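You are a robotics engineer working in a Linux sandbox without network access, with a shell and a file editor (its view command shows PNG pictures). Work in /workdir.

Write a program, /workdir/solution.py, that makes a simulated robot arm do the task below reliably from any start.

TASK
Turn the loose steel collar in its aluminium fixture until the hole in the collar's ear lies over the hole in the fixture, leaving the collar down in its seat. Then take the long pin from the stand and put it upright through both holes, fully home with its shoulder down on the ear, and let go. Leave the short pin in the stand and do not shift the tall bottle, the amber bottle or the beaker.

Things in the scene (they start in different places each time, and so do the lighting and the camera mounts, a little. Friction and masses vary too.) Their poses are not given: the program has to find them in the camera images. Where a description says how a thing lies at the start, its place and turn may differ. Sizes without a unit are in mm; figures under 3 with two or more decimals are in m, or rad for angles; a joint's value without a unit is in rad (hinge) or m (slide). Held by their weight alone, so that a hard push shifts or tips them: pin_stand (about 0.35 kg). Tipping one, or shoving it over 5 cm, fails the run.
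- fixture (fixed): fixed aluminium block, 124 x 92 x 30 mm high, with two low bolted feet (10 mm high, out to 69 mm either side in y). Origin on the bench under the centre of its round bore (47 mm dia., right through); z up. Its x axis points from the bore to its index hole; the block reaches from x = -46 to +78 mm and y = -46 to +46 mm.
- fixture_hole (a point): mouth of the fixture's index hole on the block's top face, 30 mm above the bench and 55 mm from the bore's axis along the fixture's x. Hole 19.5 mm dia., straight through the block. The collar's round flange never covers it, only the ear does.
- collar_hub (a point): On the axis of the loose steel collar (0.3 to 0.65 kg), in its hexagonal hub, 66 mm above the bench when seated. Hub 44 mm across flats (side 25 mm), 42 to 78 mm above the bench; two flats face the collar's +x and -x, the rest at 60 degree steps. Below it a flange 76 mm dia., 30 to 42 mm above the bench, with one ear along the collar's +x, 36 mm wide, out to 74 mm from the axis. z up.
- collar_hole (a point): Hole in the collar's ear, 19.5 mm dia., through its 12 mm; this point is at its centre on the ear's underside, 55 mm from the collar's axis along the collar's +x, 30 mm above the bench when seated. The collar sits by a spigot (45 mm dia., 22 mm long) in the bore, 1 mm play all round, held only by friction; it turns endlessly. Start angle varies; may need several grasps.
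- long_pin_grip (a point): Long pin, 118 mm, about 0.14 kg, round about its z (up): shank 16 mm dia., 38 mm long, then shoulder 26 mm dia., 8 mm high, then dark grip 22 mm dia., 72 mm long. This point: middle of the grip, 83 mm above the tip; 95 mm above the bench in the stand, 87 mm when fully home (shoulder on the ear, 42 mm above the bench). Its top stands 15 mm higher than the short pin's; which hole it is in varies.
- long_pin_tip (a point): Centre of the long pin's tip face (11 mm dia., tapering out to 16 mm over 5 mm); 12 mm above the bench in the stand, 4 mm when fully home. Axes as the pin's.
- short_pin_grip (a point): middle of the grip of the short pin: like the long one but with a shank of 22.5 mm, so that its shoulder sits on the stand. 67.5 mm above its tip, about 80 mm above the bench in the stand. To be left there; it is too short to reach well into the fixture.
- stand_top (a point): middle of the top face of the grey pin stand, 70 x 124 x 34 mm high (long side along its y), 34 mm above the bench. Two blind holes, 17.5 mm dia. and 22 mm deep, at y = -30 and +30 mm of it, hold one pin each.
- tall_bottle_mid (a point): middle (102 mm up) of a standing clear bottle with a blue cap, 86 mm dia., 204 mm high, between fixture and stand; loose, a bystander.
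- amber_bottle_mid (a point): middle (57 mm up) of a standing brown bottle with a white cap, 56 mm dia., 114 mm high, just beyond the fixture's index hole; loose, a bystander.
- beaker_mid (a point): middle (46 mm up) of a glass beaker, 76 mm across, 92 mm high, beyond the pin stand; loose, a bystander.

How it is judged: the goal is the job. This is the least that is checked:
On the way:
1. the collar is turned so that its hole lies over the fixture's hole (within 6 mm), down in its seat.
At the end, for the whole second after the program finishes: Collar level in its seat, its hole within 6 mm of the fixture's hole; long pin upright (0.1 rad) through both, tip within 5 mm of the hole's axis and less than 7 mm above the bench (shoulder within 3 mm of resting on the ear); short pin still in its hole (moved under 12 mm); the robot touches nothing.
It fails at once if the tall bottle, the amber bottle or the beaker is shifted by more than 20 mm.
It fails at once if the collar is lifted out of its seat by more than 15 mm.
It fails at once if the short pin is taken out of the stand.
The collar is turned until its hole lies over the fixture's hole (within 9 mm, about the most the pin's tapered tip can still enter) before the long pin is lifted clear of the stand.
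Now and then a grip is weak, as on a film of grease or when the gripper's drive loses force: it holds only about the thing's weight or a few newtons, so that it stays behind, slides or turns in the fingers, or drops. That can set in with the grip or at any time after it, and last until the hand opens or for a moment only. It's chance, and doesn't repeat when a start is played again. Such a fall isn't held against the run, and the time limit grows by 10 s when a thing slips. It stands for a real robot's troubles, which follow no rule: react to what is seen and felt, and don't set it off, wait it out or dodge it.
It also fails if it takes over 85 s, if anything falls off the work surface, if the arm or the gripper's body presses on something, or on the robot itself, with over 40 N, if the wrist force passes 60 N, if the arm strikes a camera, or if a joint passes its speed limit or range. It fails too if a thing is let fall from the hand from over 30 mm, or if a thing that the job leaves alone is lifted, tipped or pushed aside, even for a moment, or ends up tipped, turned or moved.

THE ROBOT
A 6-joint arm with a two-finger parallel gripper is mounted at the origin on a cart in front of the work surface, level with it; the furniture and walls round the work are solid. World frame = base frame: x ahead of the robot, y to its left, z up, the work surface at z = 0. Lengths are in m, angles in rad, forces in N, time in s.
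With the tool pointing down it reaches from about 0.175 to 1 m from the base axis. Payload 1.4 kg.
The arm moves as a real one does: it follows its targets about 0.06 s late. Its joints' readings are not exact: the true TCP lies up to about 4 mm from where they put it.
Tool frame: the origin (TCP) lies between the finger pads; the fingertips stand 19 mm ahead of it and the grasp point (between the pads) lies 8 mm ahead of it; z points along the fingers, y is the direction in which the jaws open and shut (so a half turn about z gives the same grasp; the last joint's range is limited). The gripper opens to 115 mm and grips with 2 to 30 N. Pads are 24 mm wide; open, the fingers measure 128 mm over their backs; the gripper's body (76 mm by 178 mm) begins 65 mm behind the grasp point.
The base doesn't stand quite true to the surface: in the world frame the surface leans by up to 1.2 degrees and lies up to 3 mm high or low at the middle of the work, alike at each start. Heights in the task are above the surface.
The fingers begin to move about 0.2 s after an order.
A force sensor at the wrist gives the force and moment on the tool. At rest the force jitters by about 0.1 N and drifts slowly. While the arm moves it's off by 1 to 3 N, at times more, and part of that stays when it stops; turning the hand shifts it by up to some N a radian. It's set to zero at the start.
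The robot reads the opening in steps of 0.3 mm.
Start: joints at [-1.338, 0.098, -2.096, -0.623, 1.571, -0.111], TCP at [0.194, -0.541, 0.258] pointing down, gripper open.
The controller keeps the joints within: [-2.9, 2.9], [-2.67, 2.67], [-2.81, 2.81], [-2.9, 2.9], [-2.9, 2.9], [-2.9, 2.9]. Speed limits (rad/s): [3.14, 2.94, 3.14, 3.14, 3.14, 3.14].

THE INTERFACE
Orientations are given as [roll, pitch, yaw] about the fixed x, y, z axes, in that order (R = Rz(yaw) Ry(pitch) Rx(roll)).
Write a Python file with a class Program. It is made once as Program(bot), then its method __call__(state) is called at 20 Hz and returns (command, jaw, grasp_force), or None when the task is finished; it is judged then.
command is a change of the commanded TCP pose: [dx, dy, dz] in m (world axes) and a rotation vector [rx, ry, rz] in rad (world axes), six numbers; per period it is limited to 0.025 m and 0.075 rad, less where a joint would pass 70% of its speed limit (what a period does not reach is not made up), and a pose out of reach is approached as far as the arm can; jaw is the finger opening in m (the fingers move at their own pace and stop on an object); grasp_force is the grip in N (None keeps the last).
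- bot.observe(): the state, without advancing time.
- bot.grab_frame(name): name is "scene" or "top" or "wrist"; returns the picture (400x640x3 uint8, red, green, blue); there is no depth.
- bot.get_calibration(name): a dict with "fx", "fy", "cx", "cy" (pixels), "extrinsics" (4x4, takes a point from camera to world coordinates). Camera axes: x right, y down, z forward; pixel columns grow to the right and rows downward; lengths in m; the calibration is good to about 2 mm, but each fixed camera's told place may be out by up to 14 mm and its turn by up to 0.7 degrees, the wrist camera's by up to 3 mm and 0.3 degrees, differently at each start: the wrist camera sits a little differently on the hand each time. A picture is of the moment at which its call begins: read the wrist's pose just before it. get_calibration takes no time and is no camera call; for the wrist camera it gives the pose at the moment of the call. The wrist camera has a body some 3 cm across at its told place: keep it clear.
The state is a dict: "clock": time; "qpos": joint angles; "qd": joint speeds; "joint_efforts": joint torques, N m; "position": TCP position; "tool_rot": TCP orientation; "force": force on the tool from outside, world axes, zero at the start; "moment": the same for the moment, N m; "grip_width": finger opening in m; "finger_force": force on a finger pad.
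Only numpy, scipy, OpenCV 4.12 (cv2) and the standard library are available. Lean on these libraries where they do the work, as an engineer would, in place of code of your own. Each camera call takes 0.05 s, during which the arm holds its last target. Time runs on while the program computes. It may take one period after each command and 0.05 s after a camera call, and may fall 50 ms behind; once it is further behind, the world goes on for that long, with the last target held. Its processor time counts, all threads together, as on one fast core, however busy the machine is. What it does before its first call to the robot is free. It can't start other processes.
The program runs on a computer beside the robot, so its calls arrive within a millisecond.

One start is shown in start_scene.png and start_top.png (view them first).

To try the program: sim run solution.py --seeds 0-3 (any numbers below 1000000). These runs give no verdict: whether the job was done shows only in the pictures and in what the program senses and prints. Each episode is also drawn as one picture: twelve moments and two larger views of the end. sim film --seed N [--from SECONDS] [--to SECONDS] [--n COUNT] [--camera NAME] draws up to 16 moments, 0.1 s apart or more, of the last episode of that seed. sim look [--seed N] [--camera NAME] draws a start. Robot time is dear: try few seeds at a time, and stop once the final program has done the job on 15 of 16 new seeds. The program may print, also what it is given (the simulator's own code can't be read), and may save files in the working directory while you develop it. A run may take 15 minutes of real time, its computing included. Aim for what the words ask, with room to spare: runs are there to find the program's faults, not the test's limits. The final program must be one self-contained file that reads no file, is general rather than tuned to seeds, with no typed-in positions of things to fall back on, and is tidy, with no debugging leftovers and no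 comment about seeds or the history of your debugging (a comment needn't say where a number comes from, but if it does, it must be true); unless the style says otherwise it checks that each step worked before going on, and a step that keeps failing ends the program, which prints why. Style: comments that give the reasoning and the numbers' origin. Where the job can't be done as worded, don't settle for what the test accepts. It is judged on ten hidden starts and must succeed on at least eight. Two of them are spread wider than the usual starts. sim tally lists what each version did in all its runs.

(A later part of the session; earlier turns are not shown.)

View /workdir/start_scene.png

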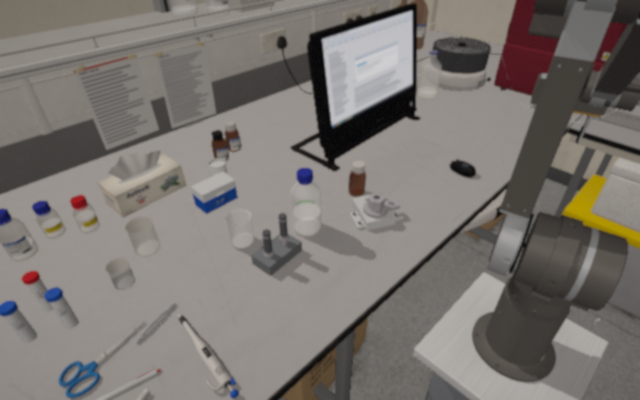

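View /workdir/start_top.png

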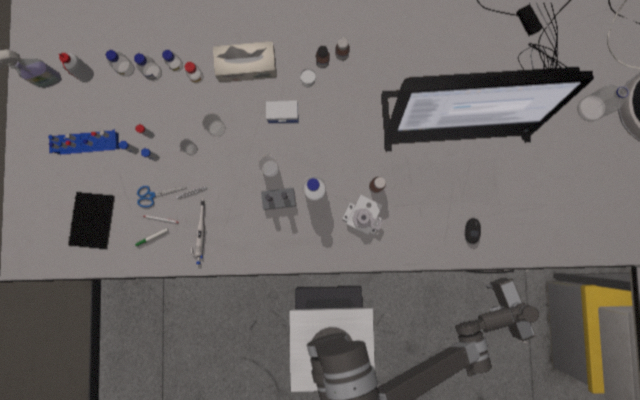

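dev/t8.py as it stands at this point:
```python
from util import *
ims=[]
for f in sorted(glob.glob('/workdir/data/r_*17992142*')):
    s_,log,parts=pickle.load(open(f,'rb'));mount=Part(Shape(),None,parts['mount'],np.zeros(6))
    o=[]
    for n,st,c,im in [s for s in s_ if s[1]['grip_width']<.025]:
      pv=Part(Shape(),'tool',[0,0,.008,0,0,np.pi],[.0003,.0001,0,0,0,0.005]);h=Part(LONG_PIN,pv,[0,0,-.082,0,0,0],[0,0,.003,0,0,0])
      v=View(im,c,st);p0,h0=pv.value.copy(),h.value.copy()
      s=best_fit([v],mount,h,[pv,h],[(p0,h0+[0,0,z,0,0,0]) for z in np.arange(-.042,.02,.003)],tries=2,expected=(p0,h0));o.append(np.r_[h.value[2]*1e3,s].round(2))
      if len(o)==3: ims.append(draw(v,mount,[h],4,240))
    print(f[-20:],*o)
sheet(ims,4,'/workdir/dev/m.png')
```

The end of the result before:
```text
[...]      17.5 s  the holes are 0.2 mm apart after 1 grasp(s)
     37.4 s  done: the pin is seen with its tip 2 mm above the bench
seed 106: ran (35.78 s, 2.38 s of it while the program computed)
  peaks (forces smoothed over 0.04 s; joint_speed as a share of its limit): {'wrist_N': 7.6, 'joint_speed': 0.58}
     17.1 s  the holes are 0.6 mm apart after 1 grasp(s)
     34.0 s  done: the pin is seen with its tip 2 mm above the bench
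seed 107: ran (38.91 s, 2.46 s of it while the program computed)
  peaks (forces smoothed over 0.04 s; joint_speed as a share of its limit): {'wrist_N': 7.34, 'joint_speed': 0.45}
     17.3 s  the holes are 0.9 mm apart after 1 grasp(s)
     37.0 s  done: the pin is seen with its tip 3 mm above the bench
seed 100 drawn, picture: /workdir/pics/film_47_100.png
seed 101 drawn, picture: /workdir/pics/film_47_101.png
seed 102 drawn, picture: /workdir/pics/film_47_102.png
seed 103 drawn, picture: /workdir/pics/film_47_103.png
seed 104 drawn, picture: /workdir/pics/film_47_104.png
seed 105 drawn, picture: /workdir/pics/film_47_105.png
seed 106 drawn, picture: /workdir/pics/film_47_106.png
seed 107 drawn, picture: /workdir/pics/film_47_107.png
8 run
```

```bash
cd /workdir; sim run solution.py --seeds 108-115 | grep -v -E "printed|drawn"; for s in $(seq 100 115); do sim film --seed $s --from 0 --to 99 --n 2 --camera top; done > dev/films.txt; head -2 dev/films.txt; python3 - <<'E'
import cv2,glob,numpy as np
ims=[]
for s in range(100,116):
    im=cv2.imread(sorted(glob.glob(f'/workdir/pics/film_*_{s}.png'))[-1])
    ims.append(cv2.putText(im[790:1070,120:480].copy(),str(s),(5,20),0,.7,(0,255,255),2))
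cv2.imwrite('/workdir/dev/m.png',cv2.resize(np.vstack([np.hstack(ims[i:i+4]) for i in range(0,16,4)]),None,fx=1.3,fy=1.3))
print(cv2.imread(open('/workdir/dev/films.txt').readline().split()[-1]).shape)
E
```

View /workdir/dev/m.png

```text
seed 108: ran (40.17 s, 2.57 s of it while the program computed)
  peaks (forces smoothed over 0.04 s; joint_speed as a share of its limit): {'wrist_N': 15.84, 'joint_speed': 0.58}
     19.7 s  the holes are 0.5 mm apart after 1 grasp(s)
     38.3 s  done: the pin is seen with its tip 2 mm above the bench
seed 109: ran (46.29 s, 2.49 s of it while the program computed)
  peaks (forces smoothed over 0.04 s; joint_speed as a share of its limit): {'wrist_N': 9.66, 'joint_speed': 0.45}
     26.5 s  the holes are 1.1 mm apart after 2 grasp(s)
     44.5 s  done: the pin is seen with its tip 2 mm above the bench
seed 110: ran (36.03 s, 2.53 s of it while the program computed)
  peaks (forces smoothed over 0.04 s; joint_speed as a share of its limit): {'wrist_N': 7.83, 'joint_speed': 0.45}
     18.4 s  the holes are 0.7 mm apart after 1 grasp(s)
     34.2 s  done: the pin is seen with its tip 3 mm above the bench
seed 111: ran (45.51 s, 2.31 s of it while the program computed)
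  peaks (forces smoothed over 0.04 s; joint_speed as a share of its limit): {'wrist_N': 9.35, 'joint_speed': 0.58}
     22.9 s  the holes are 0.6 mm apart after 2 grasp(s)
     43.8 s  done: the pin is seen with its tip 3 mm above the bench
seed 112: ran (38.31 s, 2.56 s of it while the program computed)
  peaks (forces smoothed over 0.04 s; joint_speed as a share of its limit): {'wrist_N': 16.29, 'joint_speed': 0.45}
     19.9 s  the holes are 1.2 mm apart after 1 grasp(s)
     36.5 s  done: the pin is seen with its tip 2 mm above the bench
seed 113: ran (39.03 s, 2.58 s of it while the program computed)
  peaks (forces smoothed over 0.04 s; joint_speed as a share of its limit): {'wrist_N': 7.34, 'joint_speed': 0.47}
     18.4 s  the holes are 0.5 mm apart after 1 grasp(s)
     37.2 s  done: the pin is seen with its tip 3 mm above the bench
seed 114: ran (40.83 s, 2.62 s of it while the program computed)
  peaks (forces smoothed over 0.04 s; joint_speed as a share of its limit): {'wrist_N': 9.13, 'joint_speed': 0.57}
     18.9 s  the holes are 0.9 mm apart after 1 grasp(s)
     38.9 s  done: the pin is seen with its tip 3 mm above the bench
seed 115: ran (40.29 s, 2.64 s of it while the program computed)
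  peaks (forces smoothed over 0.04 s; joint_speed as a share of its limit): {'wrist_N': 8.93, 'joint_speed': 0.44}
     19.3 s  the holes are 0.3 mm apart after 1 grasp(s)
     38.4 s  done: the pin is seen with its tip 3 mm above the bench
8 run
picture: /workdir/pics/part_3_100.png
picture: /workdir/pics/part_4_101.png
(450, 1200, 3)
```

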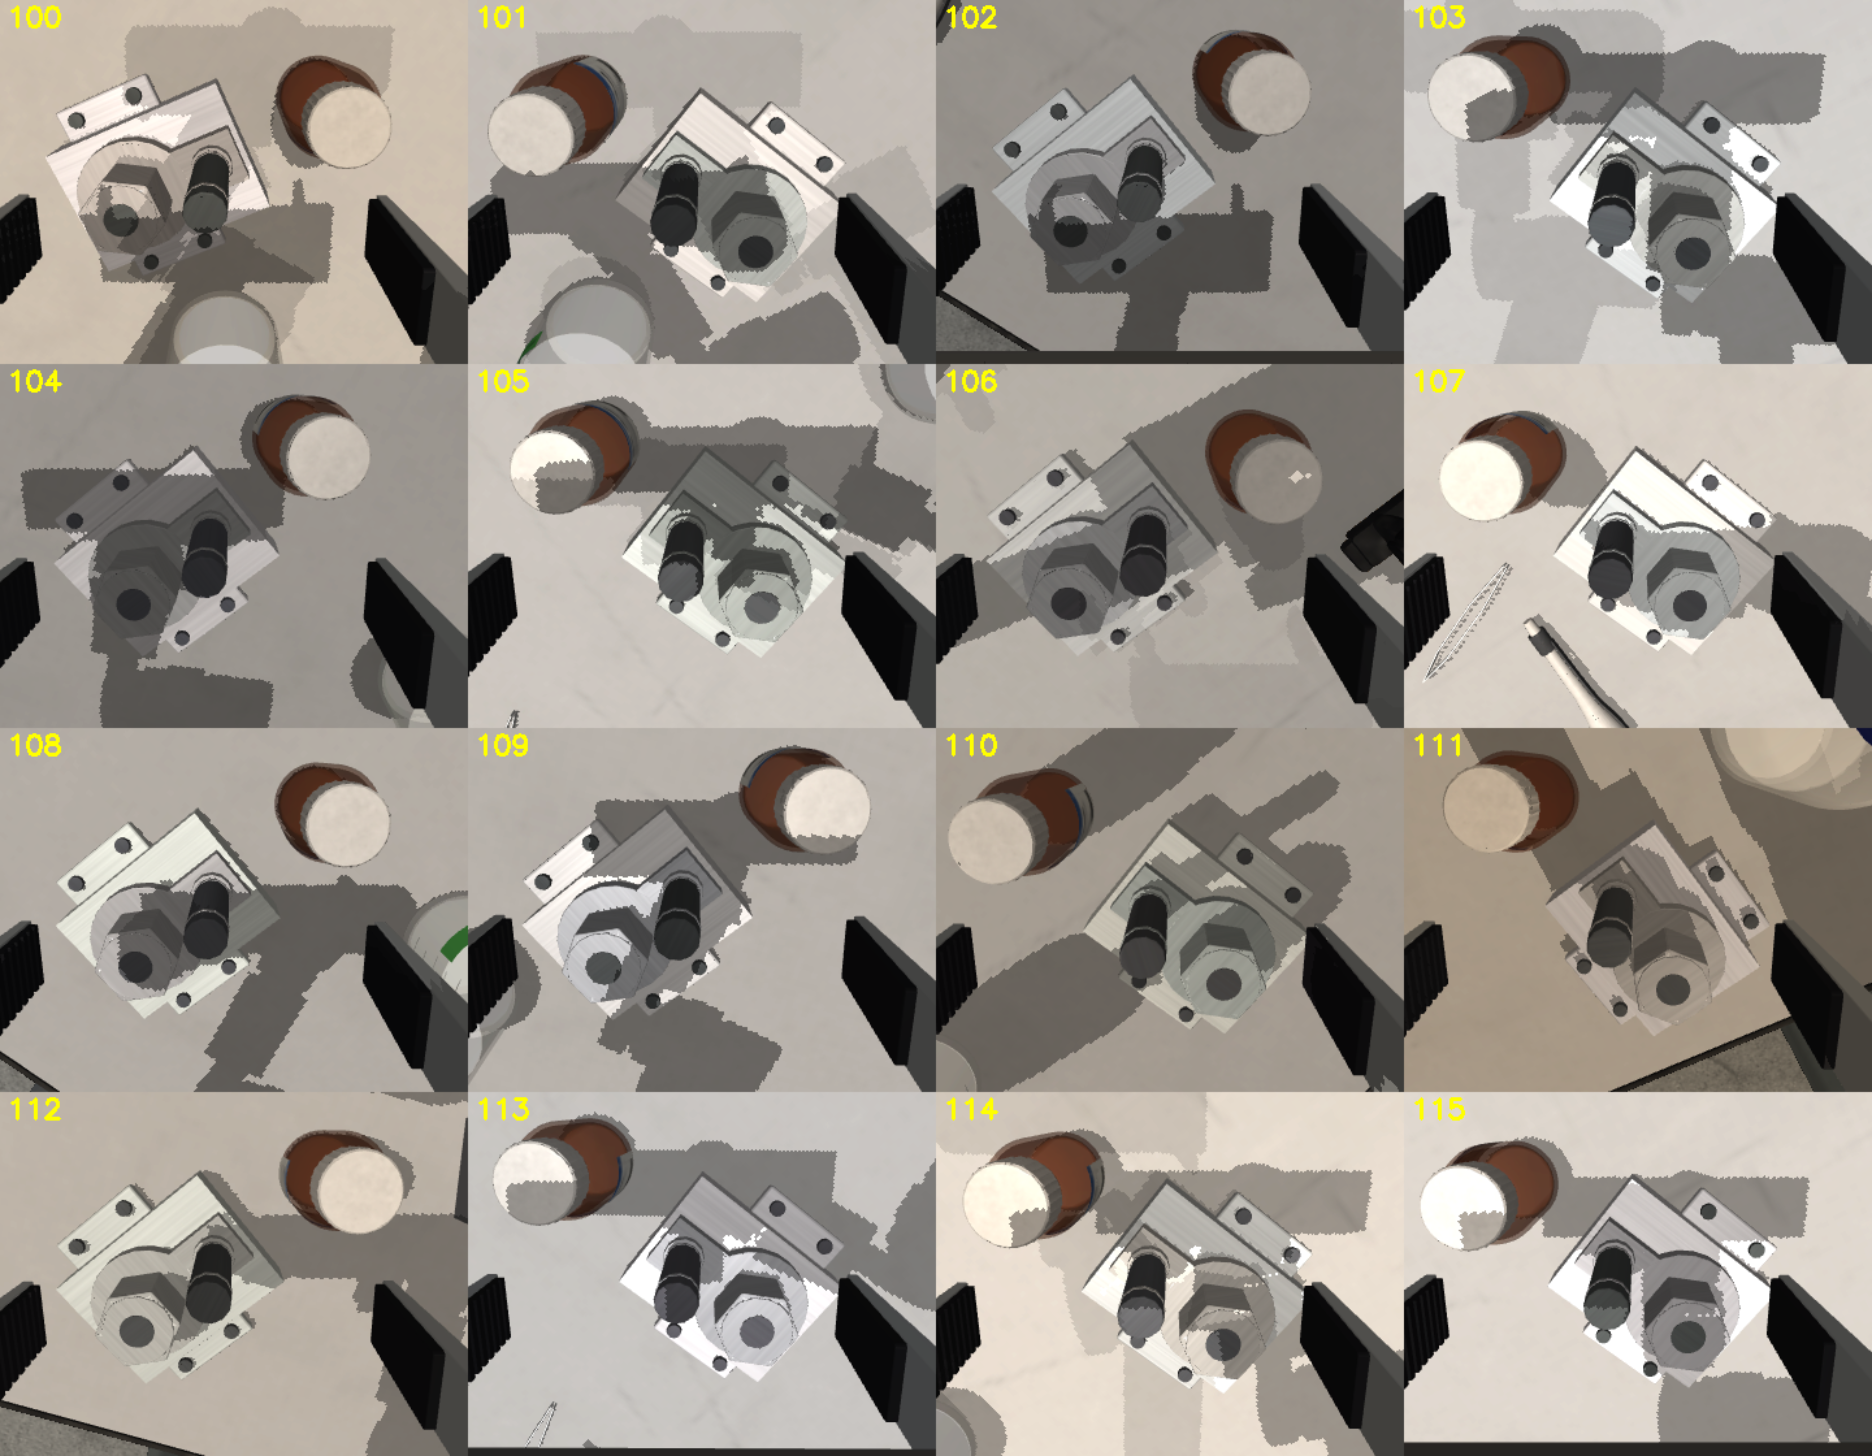

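```bash
cd /workdir; python3 - <<'E'
import cv2,numpy as np
ims=[]
for s,l in zip(range(100,116),open('dev/films.txt')):
    im=cv2.imread(l.split()[-1]);a,b=(cv2.cvtColor(x,cv2.COLOR_BGR2GRAY)[140:300,170:420] for x in (im[:,:600],im[:,600:]))
    ims.append(cv2.putText(cv2.resize(np.dstack([b,b,a]),None,fx=1.9,fy=1.9),str(s),(5,20),0,.7,(0,255,255),2))
cv2.imwrite('dev/m.png',np.vstack([np.hstack(ims[i:i+4]) for i in range(0,16,4)]))
E
sim tally | tail -30; grep -n -i -E "seed|debug|DBG|open\(" solution.py
```

View /workdir/dev/m.png

```text
versions 1-12: 28 runs
version 13, dev/trial_51.py: 1 runs, on seeds 51; peak wrist force 13 N, highest fall 0 mm, largest shift of a thing to be left alone 2 mm
version 14, dev/trial_52.py: 1 runs, on seeds 52; peak wrist force 4 N, highest fall 0 mm, largest shift of a thing to be left alone 1 mm
version 15, dev/trial_53.py: 1 runs, on seeds 53; peak wrist force 9 N, highest fall 0 mm, largest shift of a thing to be left alone 0 mm
version 16, dev/trial_54.py: 1 runs, on seeds 54; peak wrist force 19 N, highest fall 0 mm, largest shift of a thing to be left alone 0 mm
version 17, dev/trial_54.py: 1 runs, on seeds 54; peak wrist force 8 N, highest fall 0 mm, largest shift of a thing to be left alone 0 mm
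version 18, dev/trial_55.py: 1 runs, on seeds 55; peak wrist force 3 N, highest fall 106 mm, largest shift of a thing to be left alone 6 mm
version 19, dev/trial_56.py: 1 runs, on seeds 56; peak wrist force 2 N, highest fall 0 mm, largest shift of a thing to be left alone 0 mm
version 20, dev/trial_57.py: 1 runs, on seeds 57; peak wrist force 4 N, highest fall 80 mm, largest shift of a thing to be left alone 2 mm
version 21, dev/trial_56.py: 1 runs, on seeds 56; peak wrist force 8 N, highest fall 93 mm, largest shift of a thing to be left alone 1 mm
version 22, dev/trial_55.py: 1 runs, on seeds 55; peak wrist force 19 N, highest fall 94 mm, largest shift of a thing to be left alone 6 mm
version 23, dev/trial_57.py: 1 runs, on seeds 57; peak wrist force 4 N, highest fall 70 mm, largest shift of a thing to be left alone 0 mm
version 24, solution.py as it stands: 16 runs, on seeds 100-115; peak wrist force 16 N, highest fall 0 mm, largest shift of a thing to be left alone 2 mm
```

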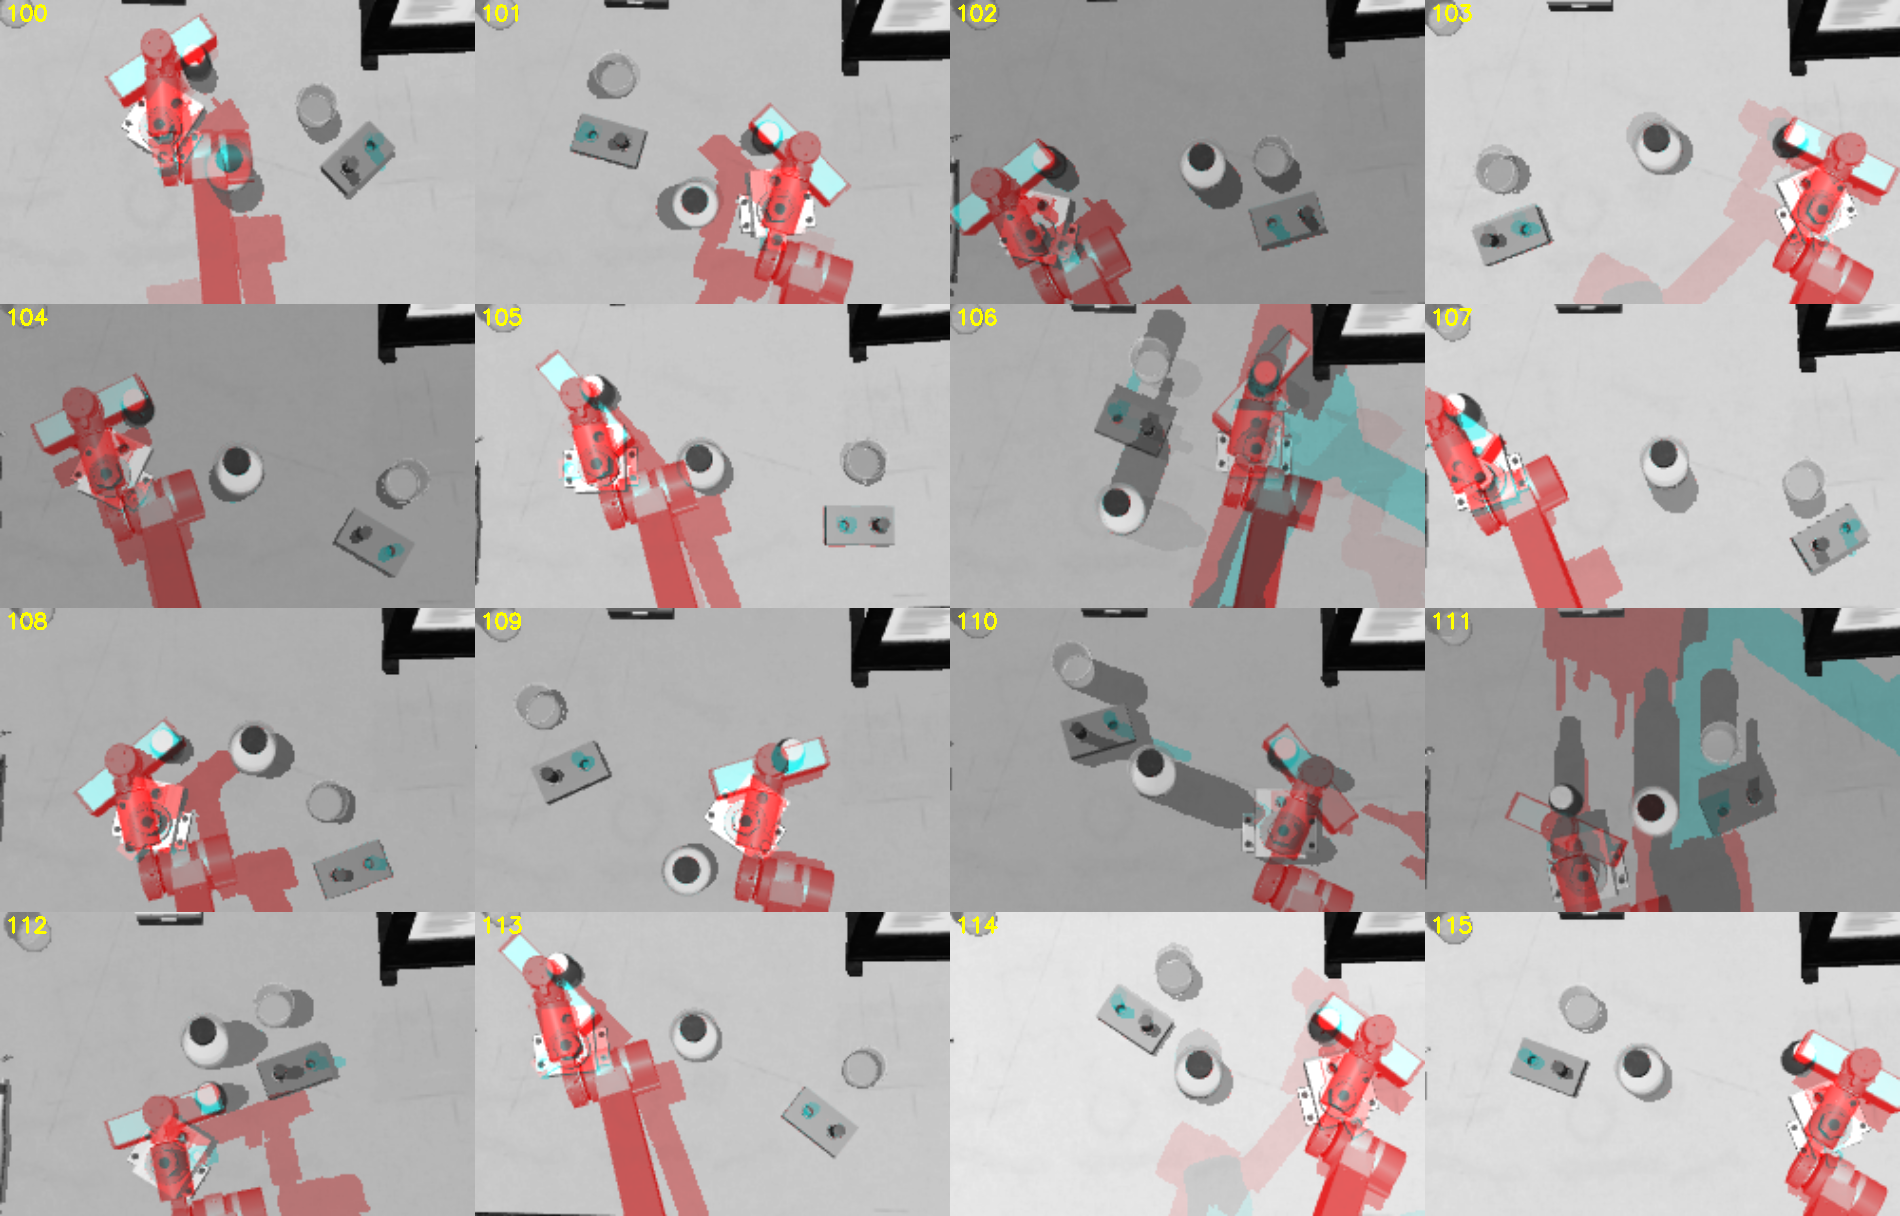

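```bash
cd /workdir; sim tally solution.py; sim tally dev/trial.py | tail -12; for s in 13 30 31 32 33; do sim tally dev/trial_$s.py 2>/dev/null | tail -1; done
```

```text
versions 1-12: 28 runs
version 13, dev/trial_51.py: 1 runs, on seeds 51; peak wrist force 13 N, highest fall 0 mm, largest shift of a thing to be left alone 2 mm
version 14, dev/trial_52.py: 1 runs, on seeds 52; peak wrist force 4 N, highest fall 0 mm, largest shift of a thing to be left alone 1 mm
version 15, dev/trial_53.py: 1 runs, on seeds 53; peak wrist force 9 N, highest fall 0 mm, largest shift of a thing to be left alone 0 mm
version 16, dev/trial_54.py: 1 runs, on seeds 54; peak wrist force 19 N, highest fall 0 mm, largest shift of a thing to be left alone 0 mm
version 17, dev/trial_54.py: 1 runs, on seeds 54; peak wrist force 8 N, highest fall 0 mm, largest shift of a thing to be left alone 0 mm
version 18, dev/trial_55.py: 1 runs, on seeds 55; peak wrist force 3 N, highest fall 106 mm, largest shift of a thing to be left alone 6 mm
version 19, dev/trial_56.py: 1 runs, on seeds 56; peak wrist force 2 N, highest fall 0 mm, largest shift of a thing to be left alone 0 mm
version 20, dev/trial_57.py: 1 runs, on seeds 57; peak wrist force 4 N, highest fall 80 mm, largest shift of a thing to be left alone 2 mm
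version 21, dev/trial_56.py: 1 runs, on seeds 56; peak wrist force 8 N, highest fall 93 mm, largest shift of a thing to be left alone 1 mm
version 22, dev/trial_55.py: 1 runs, on seeds 55; peak wrist force 19 N, highest fall 94 mm, largest shift of a thing to be left alone 6 mm
version 23, dev/trial_57.py: 1 runs, on seeds 57; peak wrist force 4 N, highest fall 70 mm, largest shift of a thing to be left alone 0 mm
version 24, solution.py as it stands: 16 runs, on seeds 100-115; peak wrist force 16 N, highest fall 0 mm, largest shift of a thing to be left alone 2 mm
version 13, dev/trial_51.py: 1 runs, on seeds 51; peak wrist force 13 N, highest fall 0 mm, largest shift of a thing to be left alone 2 mm
version 14, dev/trial_52.py: 1 runs, on seeds 52; peak wrist force 4 N, highest fall 0 mm, largest shift of a thing to be left alone 1 mm
version 15, dev/trial_53.py: 1 runs, on seeds 53; peak wrist force 9 N, highest fall 0 mm, largest shift of a thing to be left alone 0 mm
version 16, dev/trial_54.py: 1 runs, on seeds 54; peak wrist force 19 N, highest fall 0 mm, largest shift of a thing to be left alone 0 mm
version 17, dev/trial_54.py: 1 runs, on seeds 54; peak wrist force 8 N, highest fall 0 mm, largest shift of a thing to be left alone 0 mm
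version 18, dev/trial_55.py: 1 runs, on seeds 55; peak wrist force 3 N, highest fall 106 mm, largest shift of a thing to be left alone 6 mm
version 19, dev/trial_56.py: 1 runs, on seeds 56; peak wrist force 2 N, highest fall 0 mm, largest shift of a thing to be left alone 0 mm
version 20, dev/trial_57.py: 1 runs, on seeds 57; peak wrist force 4 N, highest fall 80 mm, largest shift of a thing to be left alone 2 mm
version 21, dev/trial_56.py: 1 runs, on seeds 56; peak wrist force 8 N, highest fall 93 mm, largest shift of a thing to be left alone 1 mm
version 22, dev/trial_55.py: 1 runs, on seeds 55; peak wrist force 19 N, highest fall 94 mm, largest shift of a thing to be left alone 6 mm
version 23, dev/trial_57.py: 1 runs, on seeds 57; peak wrist force 4 N, highest fall 70 mm, largest shift of a thing to be left alone 0 mm
version 24, solution.py: 16 runs, on seeds 100-115; peak wrist force 16 N, highest fall 0 mm, largest shift of a thing to be left alone 2 mm
The program as it stands hasn't run.
version 24, solution.py: 16 runs, on seeds 100-115; peak wrist force 16 N, highest fall 0 mm, largest shift of a thing to be left alone 2 mm
version 24, solution.py: 16 runs, on seeds 100-115; peak wrist force 16 N, highest fall 0 mm, largest shift of a thing to be left alone 2 mm
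version 24, solution.py: 16 runs, on seeds 100-115; peak wrist force 16 N, highest fall 0 mm, largest shift of a thing to be left alone 2 mm
version 24, solution.py: 16 runs, on seeds 100-115; peak wrist force 16 N, highest fall 0 mm, largest shift of a thing to be left alone 2 mm
```

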